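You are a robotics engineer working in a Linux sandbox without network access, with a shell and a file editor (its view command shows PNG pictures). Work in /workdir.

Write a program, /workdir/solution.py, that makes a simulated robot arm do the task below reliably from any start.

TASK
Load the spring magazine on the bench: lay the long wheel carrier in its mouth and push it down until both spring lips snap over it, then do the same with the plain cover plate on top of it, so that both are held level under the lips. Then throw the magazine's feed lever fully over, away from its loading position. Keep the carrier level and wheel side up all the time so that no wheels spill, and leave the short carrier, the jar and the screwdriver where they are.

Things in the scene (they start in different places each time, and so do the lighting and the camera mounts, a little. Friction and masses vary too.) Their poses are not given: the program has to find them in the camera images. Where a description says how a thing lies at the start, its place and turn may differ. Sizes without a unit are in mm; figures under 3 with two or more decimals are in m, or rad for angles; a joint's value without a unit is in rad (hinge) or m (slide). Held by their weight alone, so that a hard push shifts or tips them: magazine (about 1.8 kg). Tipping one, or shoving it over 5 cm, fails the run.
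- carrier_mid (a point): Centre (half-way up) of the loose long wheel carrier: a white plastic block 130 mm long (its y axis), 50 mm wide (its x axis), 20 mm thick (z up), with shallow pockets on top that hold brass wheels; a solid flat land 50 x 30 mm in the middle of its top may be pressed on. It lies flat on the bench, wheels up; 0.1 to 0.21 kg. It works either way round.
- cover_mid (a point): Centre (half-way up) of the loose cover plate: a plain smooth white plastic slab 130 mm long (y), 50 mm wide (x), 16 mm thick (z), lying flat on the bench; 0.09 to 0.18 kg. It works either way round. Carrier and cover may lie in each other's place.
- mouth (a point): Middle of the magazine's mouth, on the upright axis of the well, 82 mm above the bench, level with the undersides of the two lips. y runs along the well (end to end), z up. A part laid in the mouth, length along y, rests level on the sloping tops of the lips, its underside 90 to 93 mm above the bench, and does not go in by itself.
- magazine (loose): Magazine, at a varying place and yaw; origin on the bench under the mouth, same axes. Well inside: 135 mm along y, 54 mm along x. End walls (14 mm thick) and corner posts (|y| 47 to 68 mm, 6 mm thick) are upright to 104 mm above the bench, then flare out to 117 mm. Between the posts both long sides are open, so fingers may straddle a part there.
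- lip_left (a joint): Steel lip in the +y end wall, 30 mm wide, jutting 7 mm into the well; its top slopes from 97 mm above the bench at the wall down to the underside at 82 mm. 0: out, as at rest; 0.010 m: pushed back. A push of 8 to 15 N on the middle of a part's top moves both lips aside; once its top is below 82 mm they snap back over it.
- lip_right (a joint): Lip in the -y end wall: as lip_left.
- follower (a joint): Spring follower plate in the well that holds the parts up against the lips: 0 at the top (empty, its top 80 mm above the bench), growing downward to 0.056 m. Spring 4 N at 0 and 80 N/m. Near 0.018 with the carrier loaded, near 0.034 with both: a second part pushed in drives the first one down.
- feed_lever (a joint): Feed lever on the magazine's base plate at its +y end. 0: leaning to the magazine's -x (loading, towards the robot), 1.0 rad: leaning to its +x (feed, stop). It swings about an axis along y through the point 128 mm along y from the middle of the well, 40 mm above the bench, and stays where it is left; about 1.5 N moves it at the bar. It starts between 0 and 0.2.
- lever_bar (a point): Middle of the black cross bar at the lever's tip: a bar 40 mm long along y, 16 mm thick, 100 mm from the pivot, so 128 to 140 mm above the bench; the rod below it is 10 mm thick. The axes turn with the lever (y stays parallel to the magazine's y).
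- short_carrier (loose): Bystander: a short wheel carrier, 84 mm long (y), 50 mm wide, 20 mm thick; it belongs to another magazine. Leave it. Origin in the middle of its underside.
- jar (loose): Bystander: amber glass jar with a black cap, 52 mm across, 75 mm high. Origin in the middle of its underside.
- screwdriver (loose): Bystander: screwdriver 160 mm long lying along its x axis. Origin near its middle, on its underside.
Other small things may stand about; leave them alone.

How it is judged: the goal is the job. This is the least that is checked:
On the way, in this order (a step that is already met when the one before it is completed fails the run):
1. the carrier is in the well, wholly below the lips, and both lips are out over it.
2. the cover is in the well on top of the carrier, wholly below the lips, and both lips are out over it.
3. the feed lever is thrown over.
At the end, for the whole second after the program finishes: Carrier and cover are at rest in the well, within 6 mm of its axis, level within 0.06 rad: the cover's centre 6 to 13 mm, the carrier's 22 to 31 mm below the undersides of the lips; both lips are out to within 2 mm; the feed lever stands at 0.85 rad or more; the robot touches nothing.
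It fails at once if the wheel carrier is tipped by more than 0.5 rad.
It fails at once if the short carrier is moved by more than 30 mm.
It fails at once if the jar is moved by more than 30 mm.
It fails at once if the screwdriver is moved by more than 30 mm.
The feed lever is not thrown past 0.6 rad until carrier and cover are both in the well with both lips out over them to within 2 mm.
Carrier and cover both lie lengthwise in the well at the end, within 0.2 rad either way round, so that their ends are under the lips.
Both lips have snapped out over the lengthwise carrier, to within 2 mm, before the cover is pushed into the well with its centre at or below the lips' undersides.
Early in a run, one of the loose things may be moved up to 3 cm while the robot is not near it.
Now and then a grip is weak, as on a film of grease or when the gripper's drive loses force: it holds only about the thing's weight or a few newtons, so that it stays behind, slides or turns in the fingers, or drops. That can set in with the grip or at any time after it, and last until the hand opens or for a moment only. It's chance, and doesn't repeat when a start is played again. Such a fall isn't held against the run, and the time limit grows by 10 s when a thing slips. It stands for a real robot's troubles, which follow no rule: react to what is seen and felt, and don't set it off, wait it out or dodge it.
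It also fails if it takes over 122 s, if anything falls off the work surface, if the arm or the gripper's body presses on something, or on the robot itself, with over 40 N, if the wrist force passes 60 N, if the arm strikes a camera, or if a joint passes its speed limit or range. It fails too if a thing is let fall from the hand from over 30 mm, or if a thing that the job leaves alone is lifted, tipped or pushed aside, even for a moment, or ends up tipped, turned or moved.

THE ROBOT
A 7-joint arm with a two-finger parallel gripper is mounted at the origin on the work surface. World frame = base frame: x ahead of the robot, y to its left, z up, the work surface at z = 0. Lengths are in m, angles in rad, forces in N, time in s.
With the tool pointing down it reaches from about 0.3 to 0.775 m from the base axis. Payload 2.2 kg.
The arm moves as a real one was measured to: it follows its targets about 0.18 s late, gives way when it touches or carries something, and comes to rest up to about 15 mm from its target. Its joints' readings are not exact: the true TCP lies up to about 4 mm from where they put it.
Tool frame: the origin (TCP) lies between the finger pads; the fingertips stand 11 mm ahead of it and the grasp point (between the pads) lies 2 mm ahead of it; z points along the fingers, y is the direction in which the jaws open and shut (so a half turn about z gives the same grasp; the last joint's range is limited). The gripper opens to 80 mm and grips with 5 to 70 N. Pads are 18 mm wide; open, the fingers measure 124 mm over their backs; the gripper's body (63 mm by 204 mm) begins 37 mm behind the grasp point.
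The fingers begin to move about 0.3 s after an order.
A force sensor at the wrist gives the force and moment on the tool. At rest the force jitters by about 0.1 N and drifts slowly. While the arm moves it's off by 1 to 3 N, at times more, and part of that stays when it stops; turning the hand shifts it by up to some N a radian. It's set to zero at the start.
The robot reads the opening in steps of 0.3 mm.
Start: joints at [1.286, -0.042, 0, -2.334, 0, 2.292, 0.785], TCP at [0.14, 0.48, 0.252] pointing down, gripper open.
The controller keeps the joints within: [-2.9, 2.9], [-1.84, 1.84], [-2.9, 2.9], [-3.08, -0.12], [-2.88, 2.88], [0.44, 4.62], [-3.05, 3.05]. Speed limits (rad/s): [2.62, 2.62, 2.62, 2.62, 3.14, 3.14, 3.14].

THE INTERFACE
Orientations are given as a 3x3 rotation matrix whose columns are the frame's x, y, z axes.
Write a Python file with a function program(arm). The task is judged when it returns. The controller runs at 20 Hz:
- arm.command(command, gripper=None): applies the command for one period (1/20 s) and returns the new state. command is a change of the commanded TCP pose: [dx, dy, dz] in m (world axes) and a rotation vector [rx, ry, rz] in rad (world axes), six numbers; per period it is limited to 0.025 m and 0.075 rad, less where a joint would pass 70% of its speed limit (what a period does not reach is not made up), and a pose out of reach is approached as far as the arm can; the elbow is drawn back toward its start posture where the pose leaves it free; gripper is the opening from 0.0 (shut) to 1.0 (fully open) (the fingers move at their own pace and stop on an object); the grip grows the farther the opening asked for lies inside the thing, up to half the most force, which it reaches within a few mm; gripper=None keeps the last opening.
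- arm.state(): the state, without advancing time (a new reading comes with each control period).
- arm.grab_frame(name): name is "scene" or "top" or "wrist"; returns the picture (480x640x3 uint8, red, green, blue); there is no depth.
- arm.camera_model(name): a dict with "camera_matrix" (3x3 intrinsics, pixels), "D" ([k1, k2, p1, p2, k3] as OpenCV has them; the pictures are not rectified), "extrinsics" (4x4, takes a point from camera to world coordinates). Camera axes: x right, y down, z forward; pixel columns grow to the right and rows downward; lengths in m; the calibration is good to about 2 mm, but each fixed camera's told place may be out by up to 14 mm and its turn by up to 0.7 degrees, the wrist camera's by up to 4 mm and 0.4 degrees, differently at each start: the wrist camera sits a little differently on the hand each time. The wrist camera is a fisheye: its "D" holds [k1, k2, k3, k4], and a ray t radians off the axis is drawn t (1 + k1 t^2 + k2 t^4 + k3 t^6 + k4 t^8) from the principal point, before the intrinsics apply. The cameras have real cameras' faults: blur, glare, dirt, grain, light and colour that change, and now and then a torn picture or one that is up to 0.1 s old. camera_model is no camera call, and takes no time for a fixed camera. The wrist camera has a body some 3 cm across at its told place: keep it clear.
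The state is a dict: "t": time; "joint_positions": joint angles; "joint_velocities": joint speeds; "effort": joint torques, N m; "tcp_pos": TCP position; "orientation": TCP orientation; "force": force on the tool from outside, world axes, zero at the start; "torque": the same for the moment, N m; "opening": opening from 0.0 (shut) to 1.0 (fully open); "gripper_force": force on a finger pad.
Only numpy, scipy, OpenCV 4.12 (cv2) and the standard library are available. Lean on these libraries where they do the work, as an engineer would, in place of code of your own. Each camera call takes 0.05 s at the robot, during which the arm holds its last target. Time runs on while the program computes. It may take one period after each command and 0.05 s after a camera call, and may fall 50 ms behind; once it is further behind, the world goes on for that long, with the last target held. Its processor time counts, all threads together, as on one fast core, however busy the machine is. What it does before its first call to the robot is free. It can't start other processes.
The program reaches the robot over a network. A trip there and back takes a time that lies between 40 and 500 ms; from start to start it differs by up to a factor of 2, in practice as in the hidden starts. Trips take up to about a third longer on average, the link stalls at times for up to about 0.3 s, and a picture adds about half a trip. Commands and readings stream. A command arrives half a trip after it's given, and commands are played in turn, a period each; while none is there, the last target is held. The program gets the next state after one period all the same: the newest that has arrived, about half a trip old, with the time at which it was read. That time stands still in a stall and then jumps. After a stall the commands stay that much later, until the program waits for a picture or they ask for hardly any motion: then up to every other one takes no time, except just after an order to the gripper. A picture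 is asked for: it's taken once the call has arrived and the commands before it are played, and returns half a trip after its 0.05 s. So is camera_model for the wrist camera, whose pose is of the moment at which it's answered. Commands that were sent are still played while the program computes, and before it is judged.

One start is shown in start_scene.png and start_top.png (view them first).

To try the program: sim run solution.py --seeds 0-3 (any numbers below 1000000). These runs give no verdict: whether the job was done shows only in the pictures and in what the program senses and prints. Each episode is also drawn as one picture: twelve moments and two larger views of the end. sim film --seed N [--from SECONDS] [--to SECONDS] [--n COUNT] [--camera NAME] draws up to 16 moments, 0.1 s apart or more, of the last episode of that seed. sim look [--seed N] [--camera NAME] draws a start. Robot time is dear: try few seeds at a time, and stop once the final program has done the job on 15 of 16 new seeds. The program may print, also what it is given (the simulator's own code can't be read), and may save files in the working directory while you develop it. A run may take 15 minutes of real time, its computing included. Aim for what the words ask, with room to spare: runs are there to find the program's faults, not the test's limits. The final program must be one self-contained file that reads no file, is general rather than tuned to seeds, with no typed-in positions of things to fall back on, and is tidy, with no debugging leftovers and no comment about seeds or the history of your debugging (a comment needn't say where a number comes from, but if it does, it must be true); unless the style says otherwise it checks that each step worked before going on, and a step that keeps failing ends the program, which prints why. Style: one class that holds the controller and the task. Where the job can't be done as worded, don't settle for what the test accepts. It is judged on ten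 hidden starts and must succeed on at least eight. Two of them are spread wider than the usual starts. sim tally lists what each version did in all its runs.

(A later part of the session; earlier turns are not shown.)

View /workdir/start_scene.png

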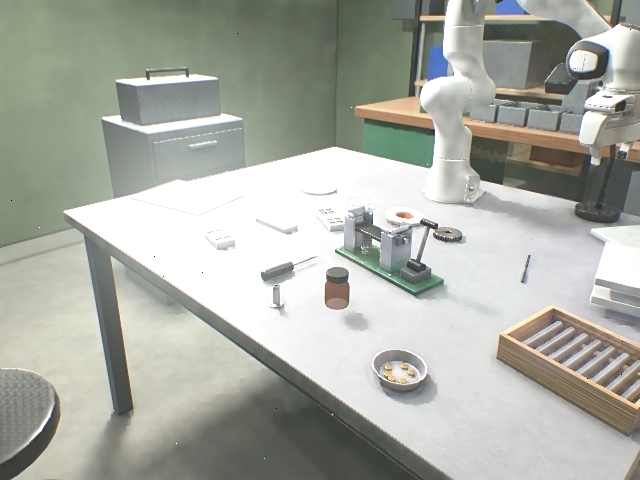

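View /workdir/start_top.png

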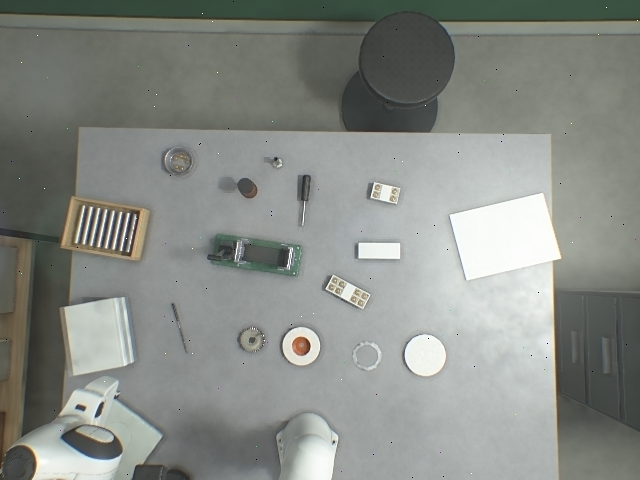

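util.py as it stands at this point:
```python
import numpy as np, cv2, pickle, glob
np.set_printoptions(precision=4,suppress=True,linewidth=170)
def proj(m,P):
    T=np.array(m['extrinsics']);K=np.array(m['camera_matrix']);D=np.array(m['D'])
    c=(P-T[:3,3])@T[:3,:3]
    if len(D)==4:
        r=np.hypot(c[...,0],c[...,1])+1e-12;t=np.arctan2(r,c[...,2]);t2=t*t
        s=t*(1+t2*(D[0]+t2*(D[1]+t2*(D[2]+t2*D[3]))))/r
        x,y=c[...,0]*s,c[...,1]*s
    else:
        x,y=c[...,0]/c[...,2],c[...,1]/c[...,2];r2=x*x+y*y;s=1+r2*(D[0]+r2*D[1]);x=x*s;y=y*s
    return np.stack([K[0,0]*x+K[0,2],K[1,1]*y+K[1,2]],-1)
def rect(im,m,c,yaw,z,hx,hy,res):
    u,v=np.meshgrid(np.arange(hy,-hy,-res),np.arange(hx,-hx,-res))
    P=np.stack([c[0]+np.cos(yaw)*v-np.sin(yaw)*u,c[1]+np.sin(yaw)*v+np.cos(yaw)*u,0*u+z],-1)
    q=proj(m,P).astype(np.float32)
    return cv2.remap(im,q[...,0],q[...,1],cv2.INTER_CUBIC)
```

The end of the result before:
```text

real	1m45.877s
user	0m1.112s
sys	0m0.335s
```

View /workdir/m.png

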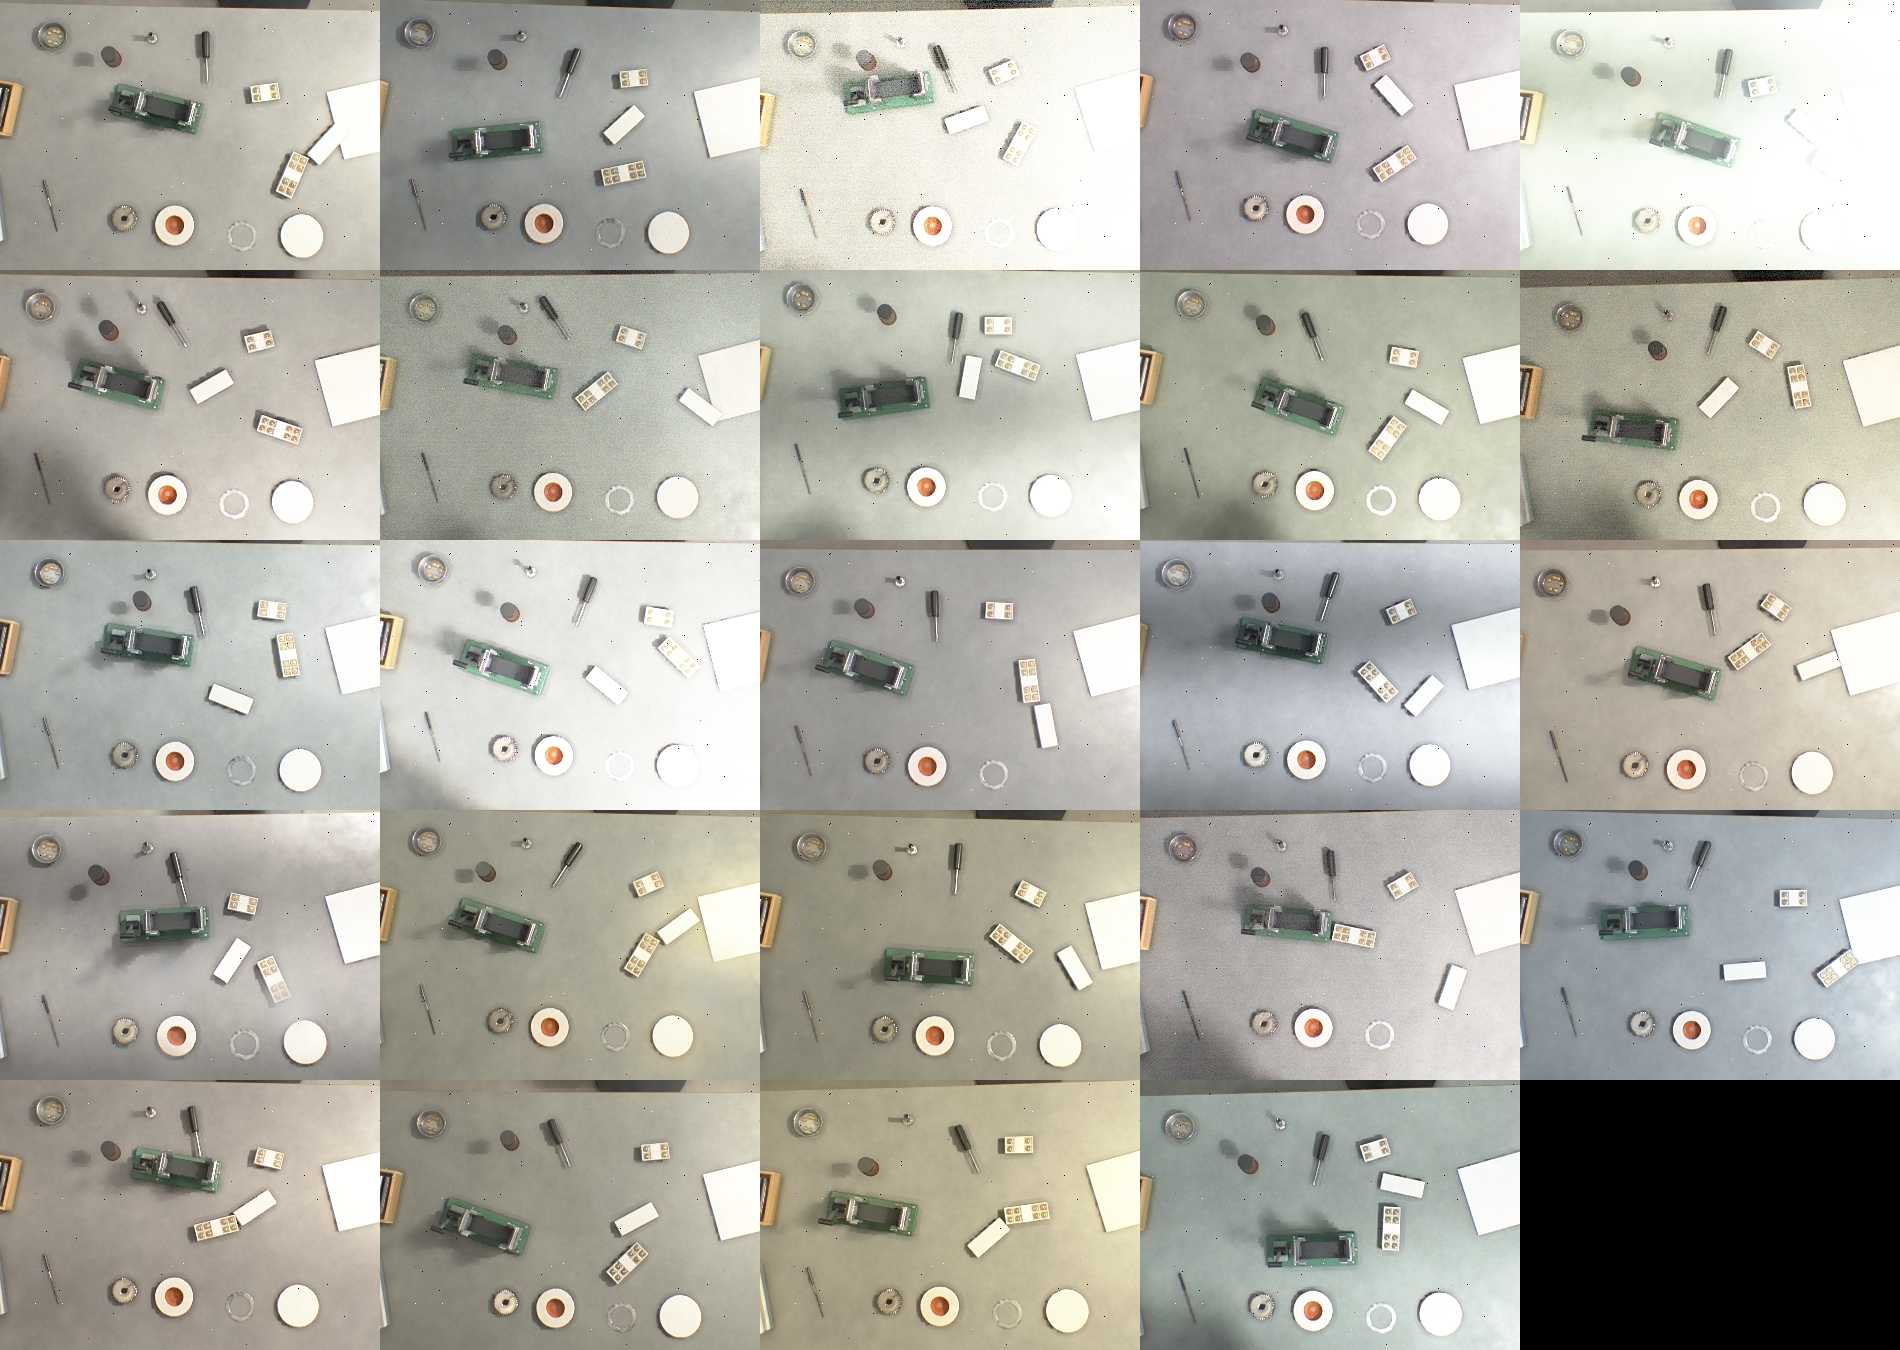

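```bash
cd /workdir; cat > ex2.py <<'EOF'
import numpy as np, cv2, pickle, time
from scipy.spatial.transform import Rotation as Rot
np.set_printoptions(precision=4,suppress=True,linewidth=150)
def program(arm):
    s=arm.state()
    log=[];shots=[]
    for n in ('top',):
        m=arm.camera_model(n)
        shots.append((n,arm.grab_frame(n),m,arm.state()))
    p=np.array(s['tcp_pos']);R=np.array(s['orientation'])
    def down(yaw): return Rot.from_euler('z',yaw).as_matrix()@np.diag([1,-1,-1.])
    def go(q,Q,v=0.45):
        nonlocal p,R
        d=np.array(q)-p; r=Rot.from_matrix(Q@R.T).as_rotvec()
        n=int(max(np.linalg.norm(d)/v,np.linalg.norm(r)/1.3,0.3)*20*1.5)+1
        u=np.linspace(0,1,n+1);u=np.diff(u*u*(3-2*u))
        for k in u:
            p=p+d*k
            st=arm.command(np.r_[d*k,r*k]);log.append((p.copy(),st))
        R=Q
        for i in range(12):
            st=arm.command(np.zeros(6));log.append((p.copy(),st))
        t0=arm.state()['t']
        im=arm.grab_frame('wrist');t1=arm.state()['t'];m=arm.camera_model('wrist');shots.append(('wrist',im,m,arm.state()))
        st=arm.state();T=np.eye(4);T[:3,:3]=st['orientation'];T[:3,3]=st['tcp_pos']
        print('err',np.array(st['tcp_pos'])-p,Rot.from_matrix(np.array(st['orientation'])@R.T).as_rotvec(),t0,t1,st['t'])
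        X=(np.linalg.inv(T)@np.array(m['extrinsics']));print(X[:3,3],X[:3,2],m['camera_matrix'].ravel(),m['D'])
    go([0.46,-0.08,0.32],down(0))
    name='data/ex2_%d.pkl'%int(time.time()*1000%1e8);print(name)
    pickle.dump((log,shots),open(name,'wb'))
EOF
sim run ex2.py --seeds 7,9,11,13,18,21,22,25 2>&1 | tee ex2.log
```

```text
seed 7: ran (5.08 s)
  peaks (forces smoothed over 0.04 s; joint_speed as a share of its limit): {'wrist_N': 3.08, 'joint_speed': 0.3}
  printed:
    err [-0.0027  0.0005 -0.0016] [-0.0175 -0.0124 -0.0165] 3.05 3.5 3.6917
    [ 0.0812 -0.019  -0.0817] [-0.3697  0.0001  0.9291] [247.14    0.    317.42    0.    247.244 241.988   0.      0.      1.   ] [-0.0218  0.0016 -0.0009 -0.0003]
    data/ex2_14962791.pkl
seed 9: ran (5.34 s)
  peaks (forces smoothed over 0.04 s; joint_speed as a share of its limit): {'wrist_N': 1.24, 'joint_speed': 0.3}
  printed:
    err [-0.0027  0.0004 -0.0018] [-0.0177 -0.0119 -0.0165] 3.1583 3.6333 3.9083
    [ 0.0812 -0.019  -0.0817] [-0.3697  0.      0.9292] [247.14    0.    317.42    0.    247.244 241.988   0.      0.      1.   ] [-0.0218  0.0016 -0.0009 -0.0003]
    data/ex2_14963295.pkl
seed 11: ran (5.35 s)
  peaks (forces smoothed over 0.04 s; joint_speed as a share of its limit): {'wrist_N': 1.19, 'joint_speed': 0.3}
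  printed:
    err [-0.0027  0.0004 -0.0018] [-0.0178 -0.0119 -0.0164] 3.0833 3.4833 3.9417
    [ 0.0812 -0.019  -0.0818] [-0.3695 -0.0002  0.9292] [247.14    0.    317.42    0.    247.244 241.988   0.      0.      1.   ] [-0.0218  0.0016 -0.0009 -0.0003]
    data/ex2_14963459.pkl
seed 13: ran (5.24 s)
  peaks (forces smoothed over 0.04 s; joint_speed as a share of its limit): {'wrist_N': 1.22, 'joint_speed': 0.3}
  printed:
    err [-0.0027  0.0004 -0.0017] [-0.0177 -0.0121 -0.0165] 3.1167 3.5833 3.825
    [ 0.0812 -0.019  -0.0817] [-0.3697  0.0001  0.9291] [247.14    0.    317.42    0.    247.244 241.988   0.      0.      1.   ] [-0.0218  0.0016 -0.0009 -0.0003]
    data/ex2_14963107.pkl
seed 18: ran (5.47 s)
  peaks (forces smoothed over 0.04 s; joint_speed as a share of its limit): {'wrist_N': 1.97, 'joint_speed': 0.3}
  printed:
    err [-0.0029  0.0004 -0.0018] [-0.0176 -0.012  -0.0165] 3.1083 3.75 4.0
    [ 0.0812 -0.0191 -0.0817] [-0.3697  0.0001  0.9291] [247.14    0.    317.42    0.    247.244 241.988   0.      0.      1.   ] [-0.0218  0.0016 -0.0009 -0.0003]
    data/ex2_14972900.pkl
seed 21: ran (5.17 s)
  peaks (forces smoothed over 0.04 s; joint_speed as a share of its limit): {'wrist_N': 1.6, 'joint_speed': 0.3}
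  printed:
    err [-0.0027  0.0004 -0.0017] [-0.0176 -0.0122 -0.0165] 3.0333 3.5417 3.7583
    [ 0.0812 -0.019  -0.0817] [-0.3697  0.      0.9292] [247.14    0.    317.42    0.    247.244 241.988   0.      0.      1.   ] [-0.0218  0.0016 -0.0009 -0.0003]
    data/ex2_14972143.pkl
seed 22: ran (5.45 s)
  peaks (forces smoothed over 0.04 s; joint_speed as a share of its limit): {'wrist_N': 1.27, 'joint_speed': 0.3}
  printed:
    err [-0.0027  0.0004 -0.0017] [-0.0177 -0.012  -0.0165] 3.1667 3.7 4.0083
    [ 0.0812 -0.0191 -0.0817] [-0.3697  0.0001  0.9291] [247.14    0.    317.42    0.    247.244 241.988   0.      0.      1.   ] [-0.0218  0.0016 -0.0009 -0.0003]
    data/ex2_14972203.pkl
seed 25: ran (5.5 s)
  peaks (forces smoothed over 0.04 s; joint_speed as a share of its limit): {'wrist_N': 1.27, 'joint_speed': 0.3}
  printed:
    err [-0.0027  0.0004 -0.0018] [-0.0178 -0.012  -0.0165] 3.175 3.7083 4.0333
    [ 0.0812 -0.019  -0.0817] [-0.3697  0.0001  0.9292] [247.14    0.    317.42    0.    247.244 241.988   0.      0.      1.   ] [-0.0218  0.0016 -0.0009 -0.0003]
    data/ex2_14973413.pkl
seed 7 drawn, picture: /workdir/pics/film_9_7.png
seed 9 drawn, picture: /workdir/pics/film_9_9.png
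seed 11 drawn, picture: /workdir/pics/film_9_11.png
seed 13 drawn, picture: /workdir/pics/film_9_13.png
seed 18 drawn, picture: /workdir/pics/film_9_18.png
seed 21 drawn, picture: /workdir/pics/film_9_21.png
seed 22 drawn, picture: /workdir/pics/film_9_22.png
seed 25 drawn, picture: /workdir/pics/film_9_25.png
8 run
```

```bash
cd /workdir; python3 -c "
from util import *
import re,os
t=open('ex2.log').read()
o=[]
for s,f in zip(re.findall(r'seed (\d+): ran',t),re.findall(r'data/ex2_\d+.pkl',t)):
    os.rename(f,f'data/sv_{s}.pkl')
    log,shots=pickle.load(open(f'data/sv_{s}.pkl','rb'))
    o.append(shots[1][1][...,::-1])
o.append(o[0]*0)
cv2.imwrite('m.png',np.vstack([np.hstack(o[i:i+3]) for i in (0,3,6)]))
"
```

View /workdir/m.png

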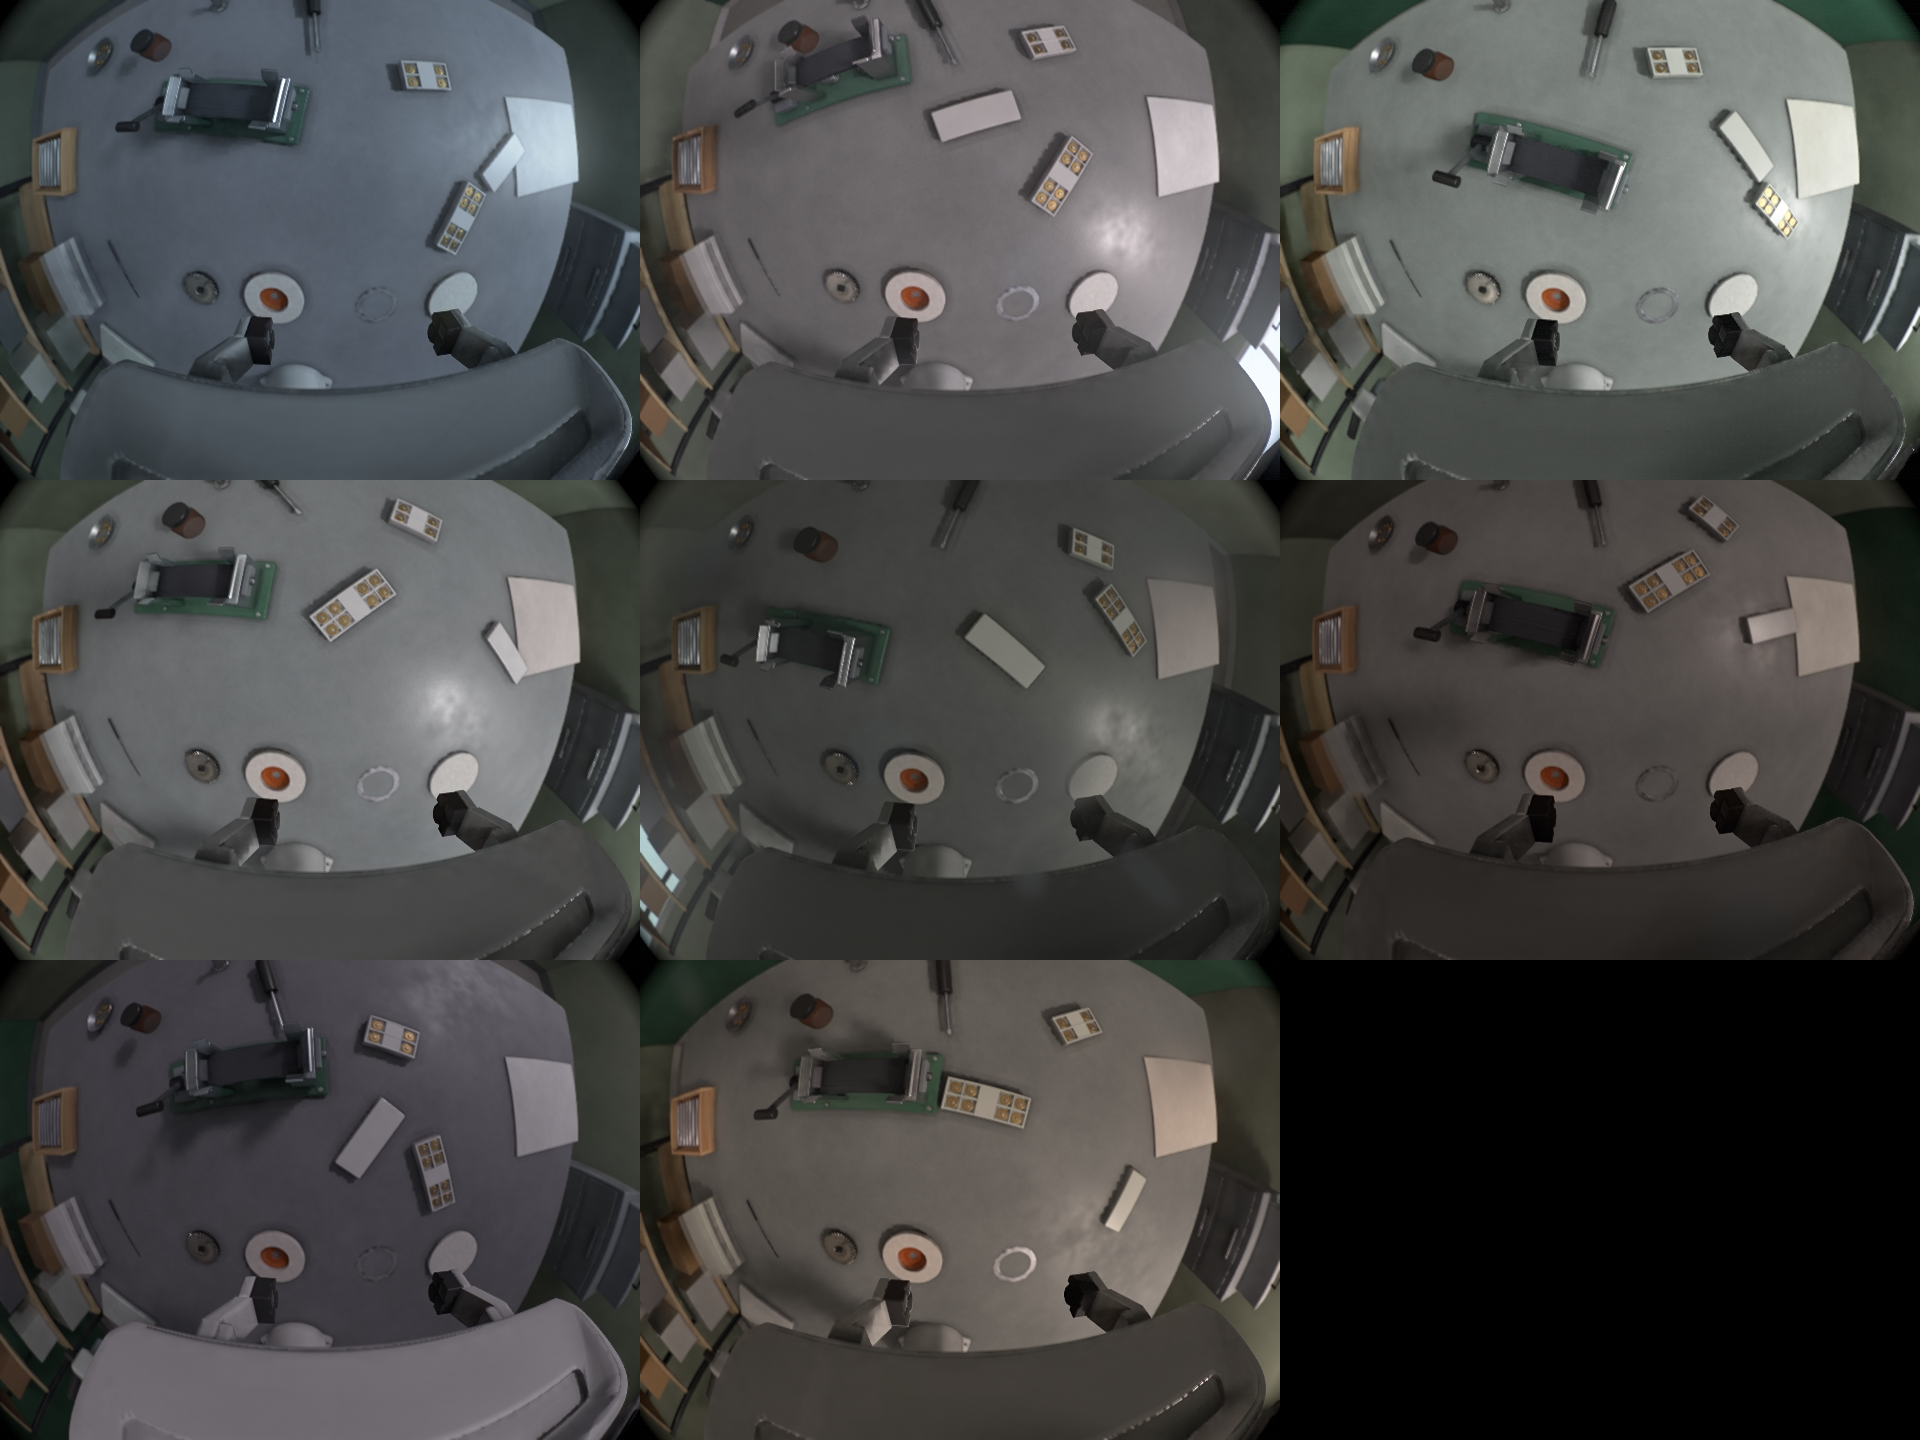

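```bash
cd /workdir; python3 -c "
from util import *
o=[];g=[]
for s in (7,9,11,13,18,21,22,25):
    log,shots=pickle.load(open(f'data/sv_{s}.pkl','rb'))
    n,im,m,st=shots[1]
    r=rect(im,m,(0.55,-0.05),0,0.014,0.23,0.46,0.002)
    f=cv2.GaussianBlur(r.astype(np.float32),(0,0),1)
    f/=np.median(f.reshape(-1,3),0)
    L=np.log(f+0.05)
    gr=L[...,1]-(L[...,0]*.5+L[...,2]*.5); ye=L[...,0]-L[...,2]
    v=lambda a:cv2.cvtColor(np.clip(a,0,255).astype(np.uint8),cv2.COLOR_GRAY2BGR)
    o.append(np.hstack([np.clip(f[...,::-1]*110,0,255).astype(np.uint8),v(60+gr*400),v(60+ye*250)]))
cv2.imwrite('m.png',np.vstack(o))
"
```

View /workdir/m.png

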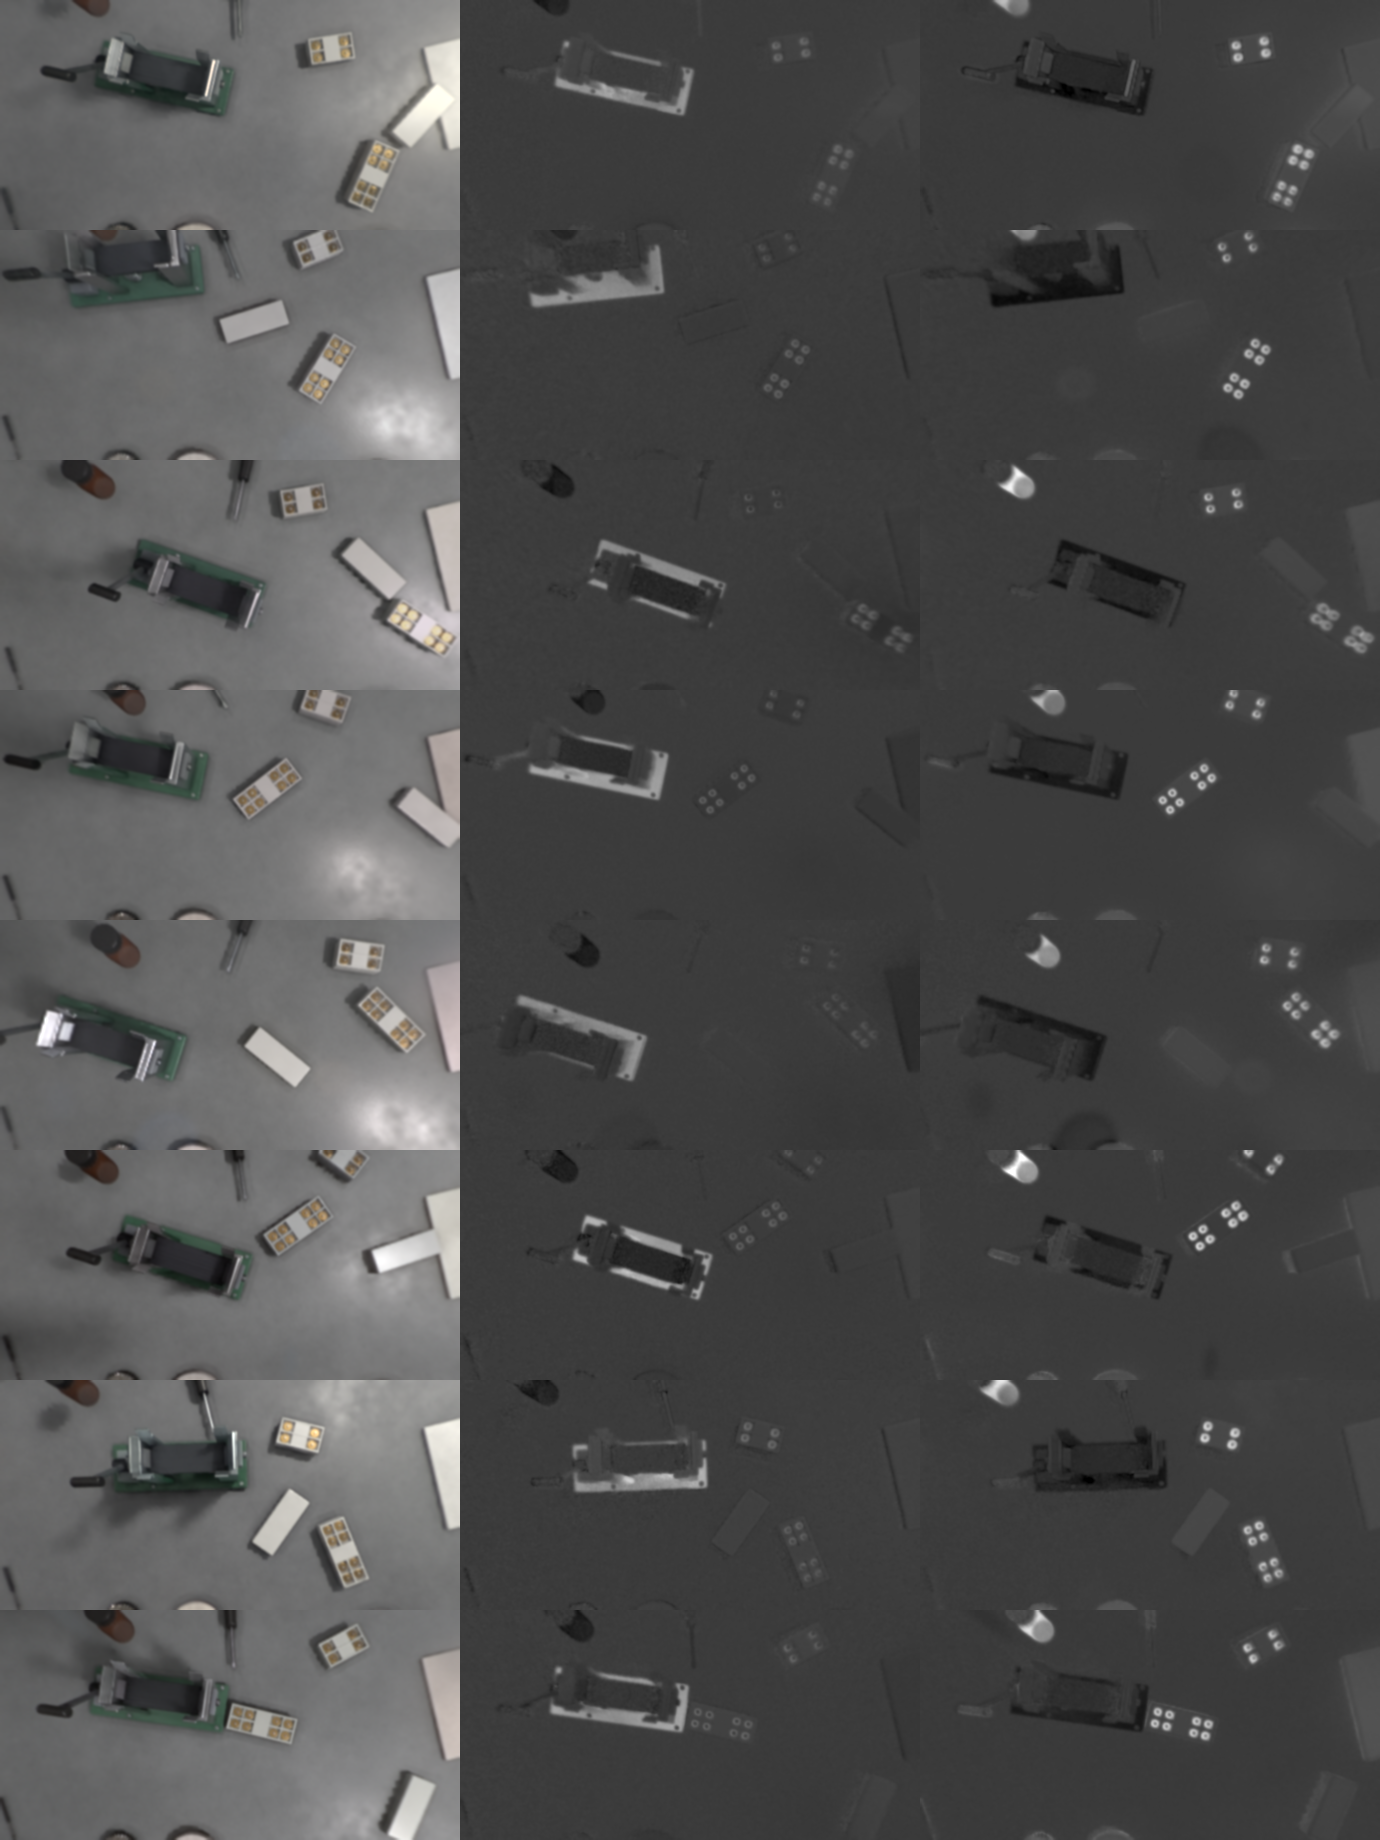

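```bash
cd /workdir; python3 -c "
from util import *
o=[]
for s in (7,9,11,13,18,21,22,25):
    log,shots=pickle.load(open(f'data/sv_{s}.pkl','rb'))
    n,im,m,st=shots[1]
    r=rect(im,m,(0.55,-0.05),0,0.010,0.3,0.5,0.001)
    f=cv2.GaussianBlur(r.astype(np.float32),(0,0),1)
    f/=np.median(f.reshape(-1,3),0)
    L=np.log(f+0.05)
    gr=L[...,1]-(L[...,0]*.5+L[...,2]*.5); ye=L[...,0]-L[...,2]
    k=(gr>0.15).astype(np.uint8);k[:,560:]=0
    k=cv2.morphologyEx(k,cv2.MORPH_OPEN,np.ones((3,3)))
    n,lab,stt,_=cv2.connectedComponentsWithStats(cv2.dilate(k,np.ones((41,41))))
    k*=(lab==1+np.argmax(stt[1:,4]))
    R=cv2.minAreaRect(cv2.findNonZero(k));print(s,R)
    a=R[2] if R[1][0]>R[1][1] else R[2]-90
    c=np.array([0.85-R[0][1]*.001,0.45-R[0][0]*.001]);yaw=-np.radians(a)
    c=c-0.035*np.array([-np.sin(yaw),np.cos(yaw)])
    if s in (11,21,7):
      row=[]
      for z in (0.01,0.08,0.117):
        r=rect(im,m,c,yaw,z,0.08,0.18 if z<.02 else .12,0.0004)[...,::-1]
        r=np.clip(r*(130/np.median(r)),0,255).astype(np.uint8)
        h,w=r.shape[:2]
        for y in (-67.5,-47,0,47,67.5): cv2.line(r,(int(w/2+y/.4),0),(int(w/2+y/.4),h),(0,0,255),1)
        for x in (-27,27): cv2.line(r,(0,int(h/2+x/.4)),(w,int(h/2+x/.4)),(0,0,255),1)
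        row.append(r)
      o.append(np.hstack(row))
    r=rect(im,m,(0.55,-0.05),0,0.017,0.3,0.5,0.001)
    f=cv2.GaussianBlur(r.astype(np.float32),(0,0),2);f/=np.median(f.reshape(-1,3),0);L=np.log(f+0.05);ye=L[...,0]-L[...,2]
    n,lab,stt,cen=cv2.connectedComponentsWithStats((ye>0.25).astype(np.uint8))
    cen=cen[(stt[:,4]>100)&(stt[:,4]<500)]
    d=np.linalg.norm(cen[:,None]-cen,axis=2);i=np.argmax((d<95).sum(1));w=cen[d[i]<95]
    if len(w)==8:
        w=w-w.mean(0);u=np.linalg.svd(w)[2];print(np.round(w@u.T,1).T)
cv2.imwrite('m.png',np.vstack(o))
"
```

View /workdir/m.png

```text
7 ((364.9422912597656, 227.78848266601562), (266.5218200683594, 93.35128021240234), 11.309932708740234)
[[ 51.2  51.6  27.5  27.7 -27.8 -26.8 -51.7 -51.6]
 [-11.8  11.5 -11.6  11.7 -11.8  11.9 -11.8  11.8]]
9 ((308.1522216796875, 162.10174560546875), (94.04529571533203, 267.7193298339844), 83.1572265625)
[[-51.4 -51.8 -27.6 -27.8  27.8  27.6  51.6  51.6]
 [ 12.  -11.8  11.9 -12.   11.8 -12.   12.  -12. ]]
11 ((435.7481689453125, 279.6553649902344), (250.78585815429688, 33.971248626708984), 16.37354850769043)
13 ((314.40386962890625, 215.98077392578125), (268.6791076660156, 94.72409057617188), 11.309932708740234)
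[[-51.8 -27.7 -51.8 -27.6  27.7  51.6  27.8  51.8]
 [-11.9 -12.   12.   12.  -11.9 -11.9  11.8  11.9]]
18 ((269.0449523925781, 304.3249206542969), (266.927978515625, 94.61514282226562), 18.21709632873535)
21 ((402.54278564453125, 283.6977233886719), (269.2616271972656, 95.65939331054688), 17.52556800842285)
[[-51.9 -27.9 -52.1 -28.   27.9  52.   28.   51.9]
 [-11.9 -11.9  11.9  11.8 -12.  -11.9  12.1  11.9]]
22 ((407.46783447265625, 271.46875), (90.56873321533203, 277.68084716796875), 73.85028839111328)
[[ 50.7  50.9  27.4  27.5 -27.4 -26.9 -51.1 -51.1]
 [-12.   12.  -11.8  11.6 -11.6  11.9 -11.8  11.7]]
25 ((357.3199768066406, 247.25999450683594), (270.8218994140625, 95.74226379394531), 8.13010311126709)
[[-51.3 -27.5  27.8 -51.6  51.6 -27.5  27.4  51.3]
 [-11.8 -11.8 -11.9  11.7 -11.7  11.9  11.8  11.9]]
```

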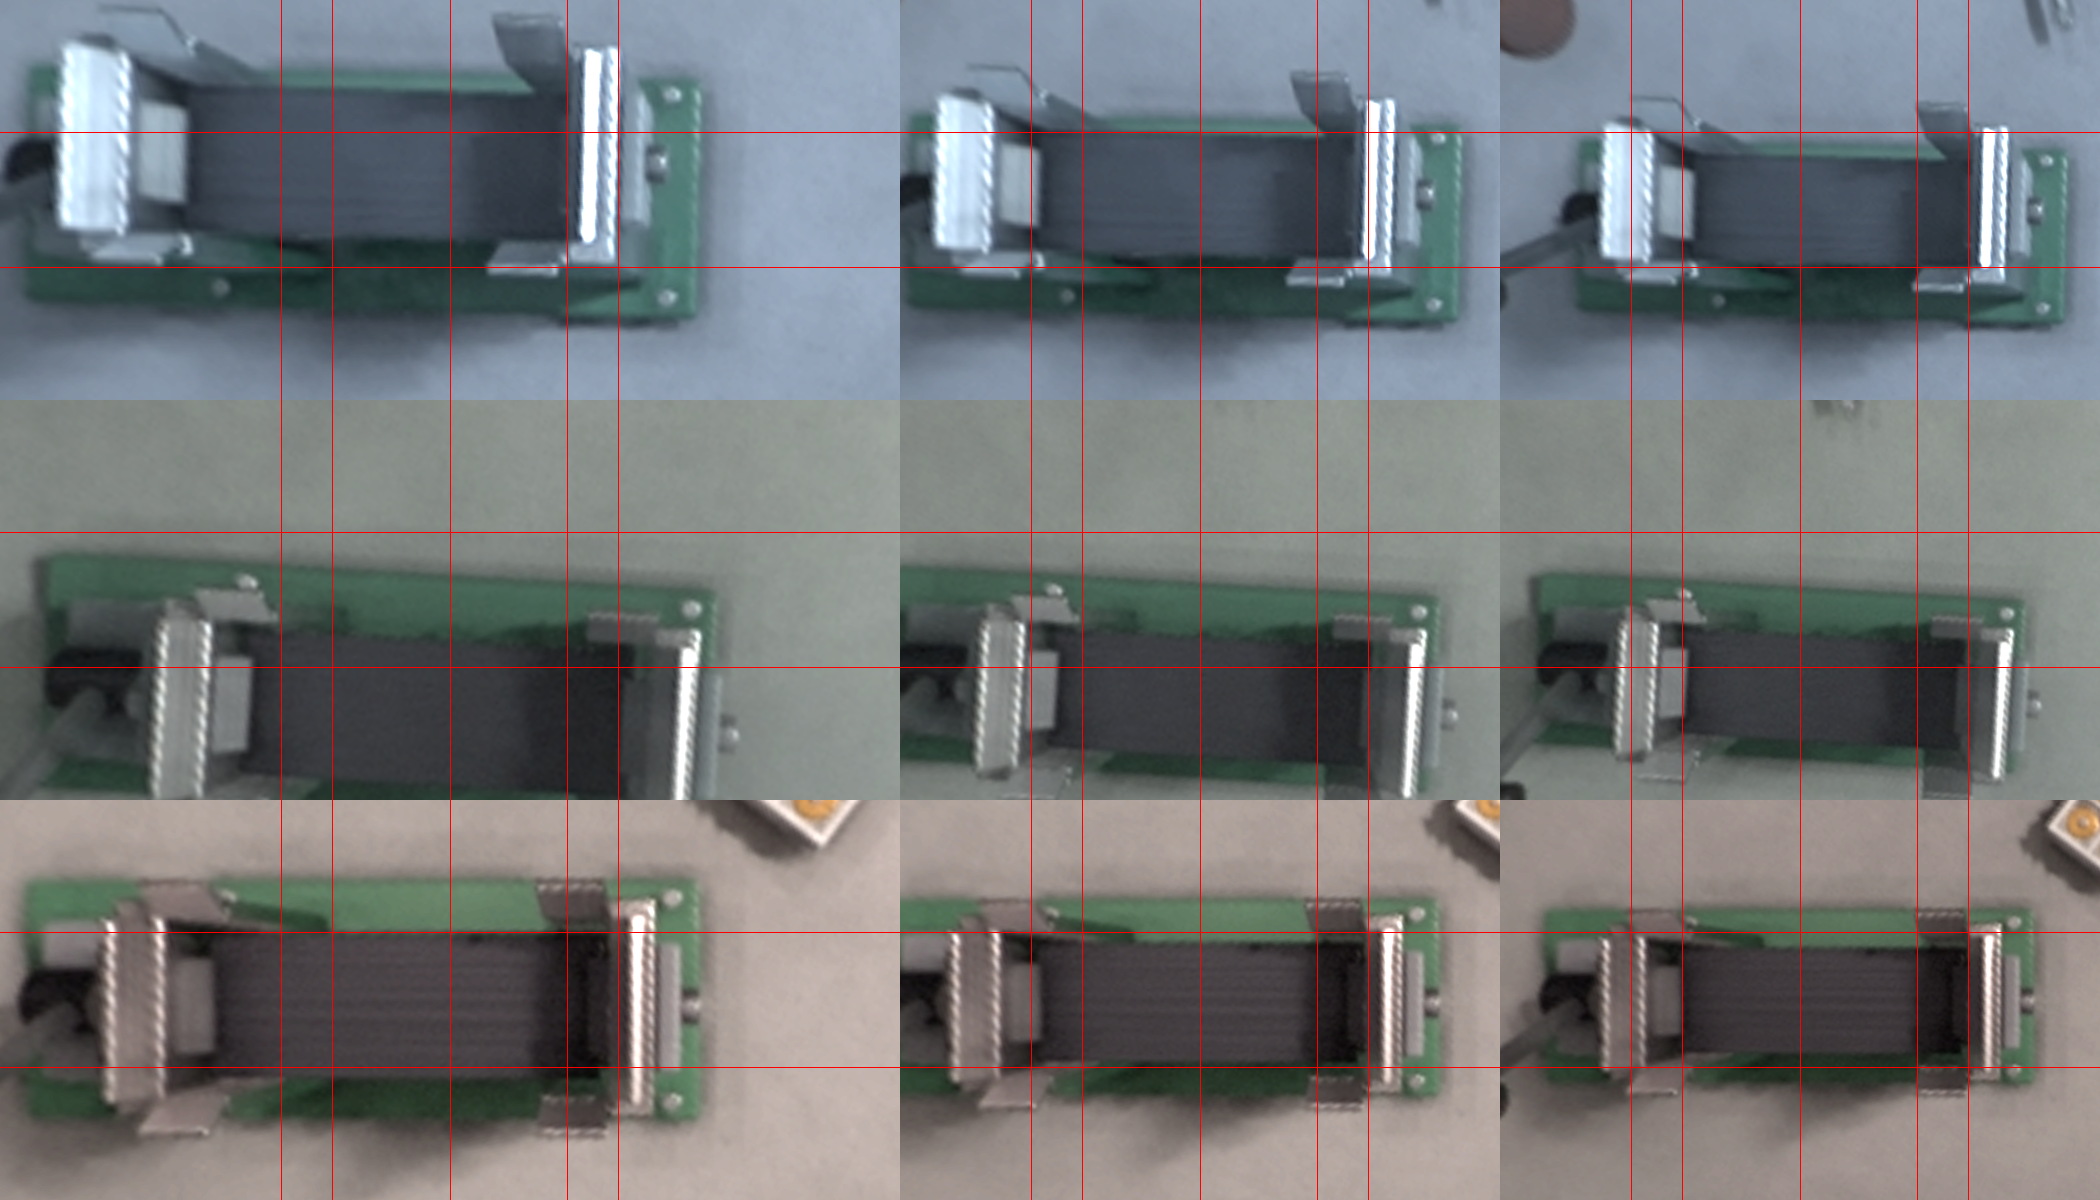

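```bash
cd /workdir; python3 -c "
from util import *
o=[]
for s in (7,9,11,13,18,21,22,25):
    log,shots=pickle.load(open(f'data/sv_{s}.pkl','rb'))
    n,im,m,st=shots[1]
    T=np.eye(4);T[:3,:3]=st['orientation'];T[:3,3]=st['tcp_pos']
    m=dict(m);m['extrinsics']=np.linalg.inv(T)@m['extrinsics']
    r=np.clip((im[...,::-1]/np.median(im[200:300,200:450]))**.6*150,0,255).astype(np.uint8)
    k=6;r=cv2.resize(r,None,fx=k,fy=k,interpolation=cv2.INTER_CUBIC)
    for sy in (-1,1):
        P=np.array([[.009,sy*.04,-.007],[.009,sy*.04,.011],[-.009,sy*.04,.011],[-.009,sy*.04,-.007]])
        q=(proj(m,P)+.5)*k-.5
        cv2.polylines(r,[q.astype(np.int32)],True,(0,0,255),1)
    o.append(np.hstack([r[300*k:375*k,220*k:295*k],r[300*k:375*k,410*k:485*k]]))
cv2.imwrite('m.png',np.vstack([np.hstack(o[i:i+2]) for i in (0,2,4,6)]))
"
```

View /workdir/m.png

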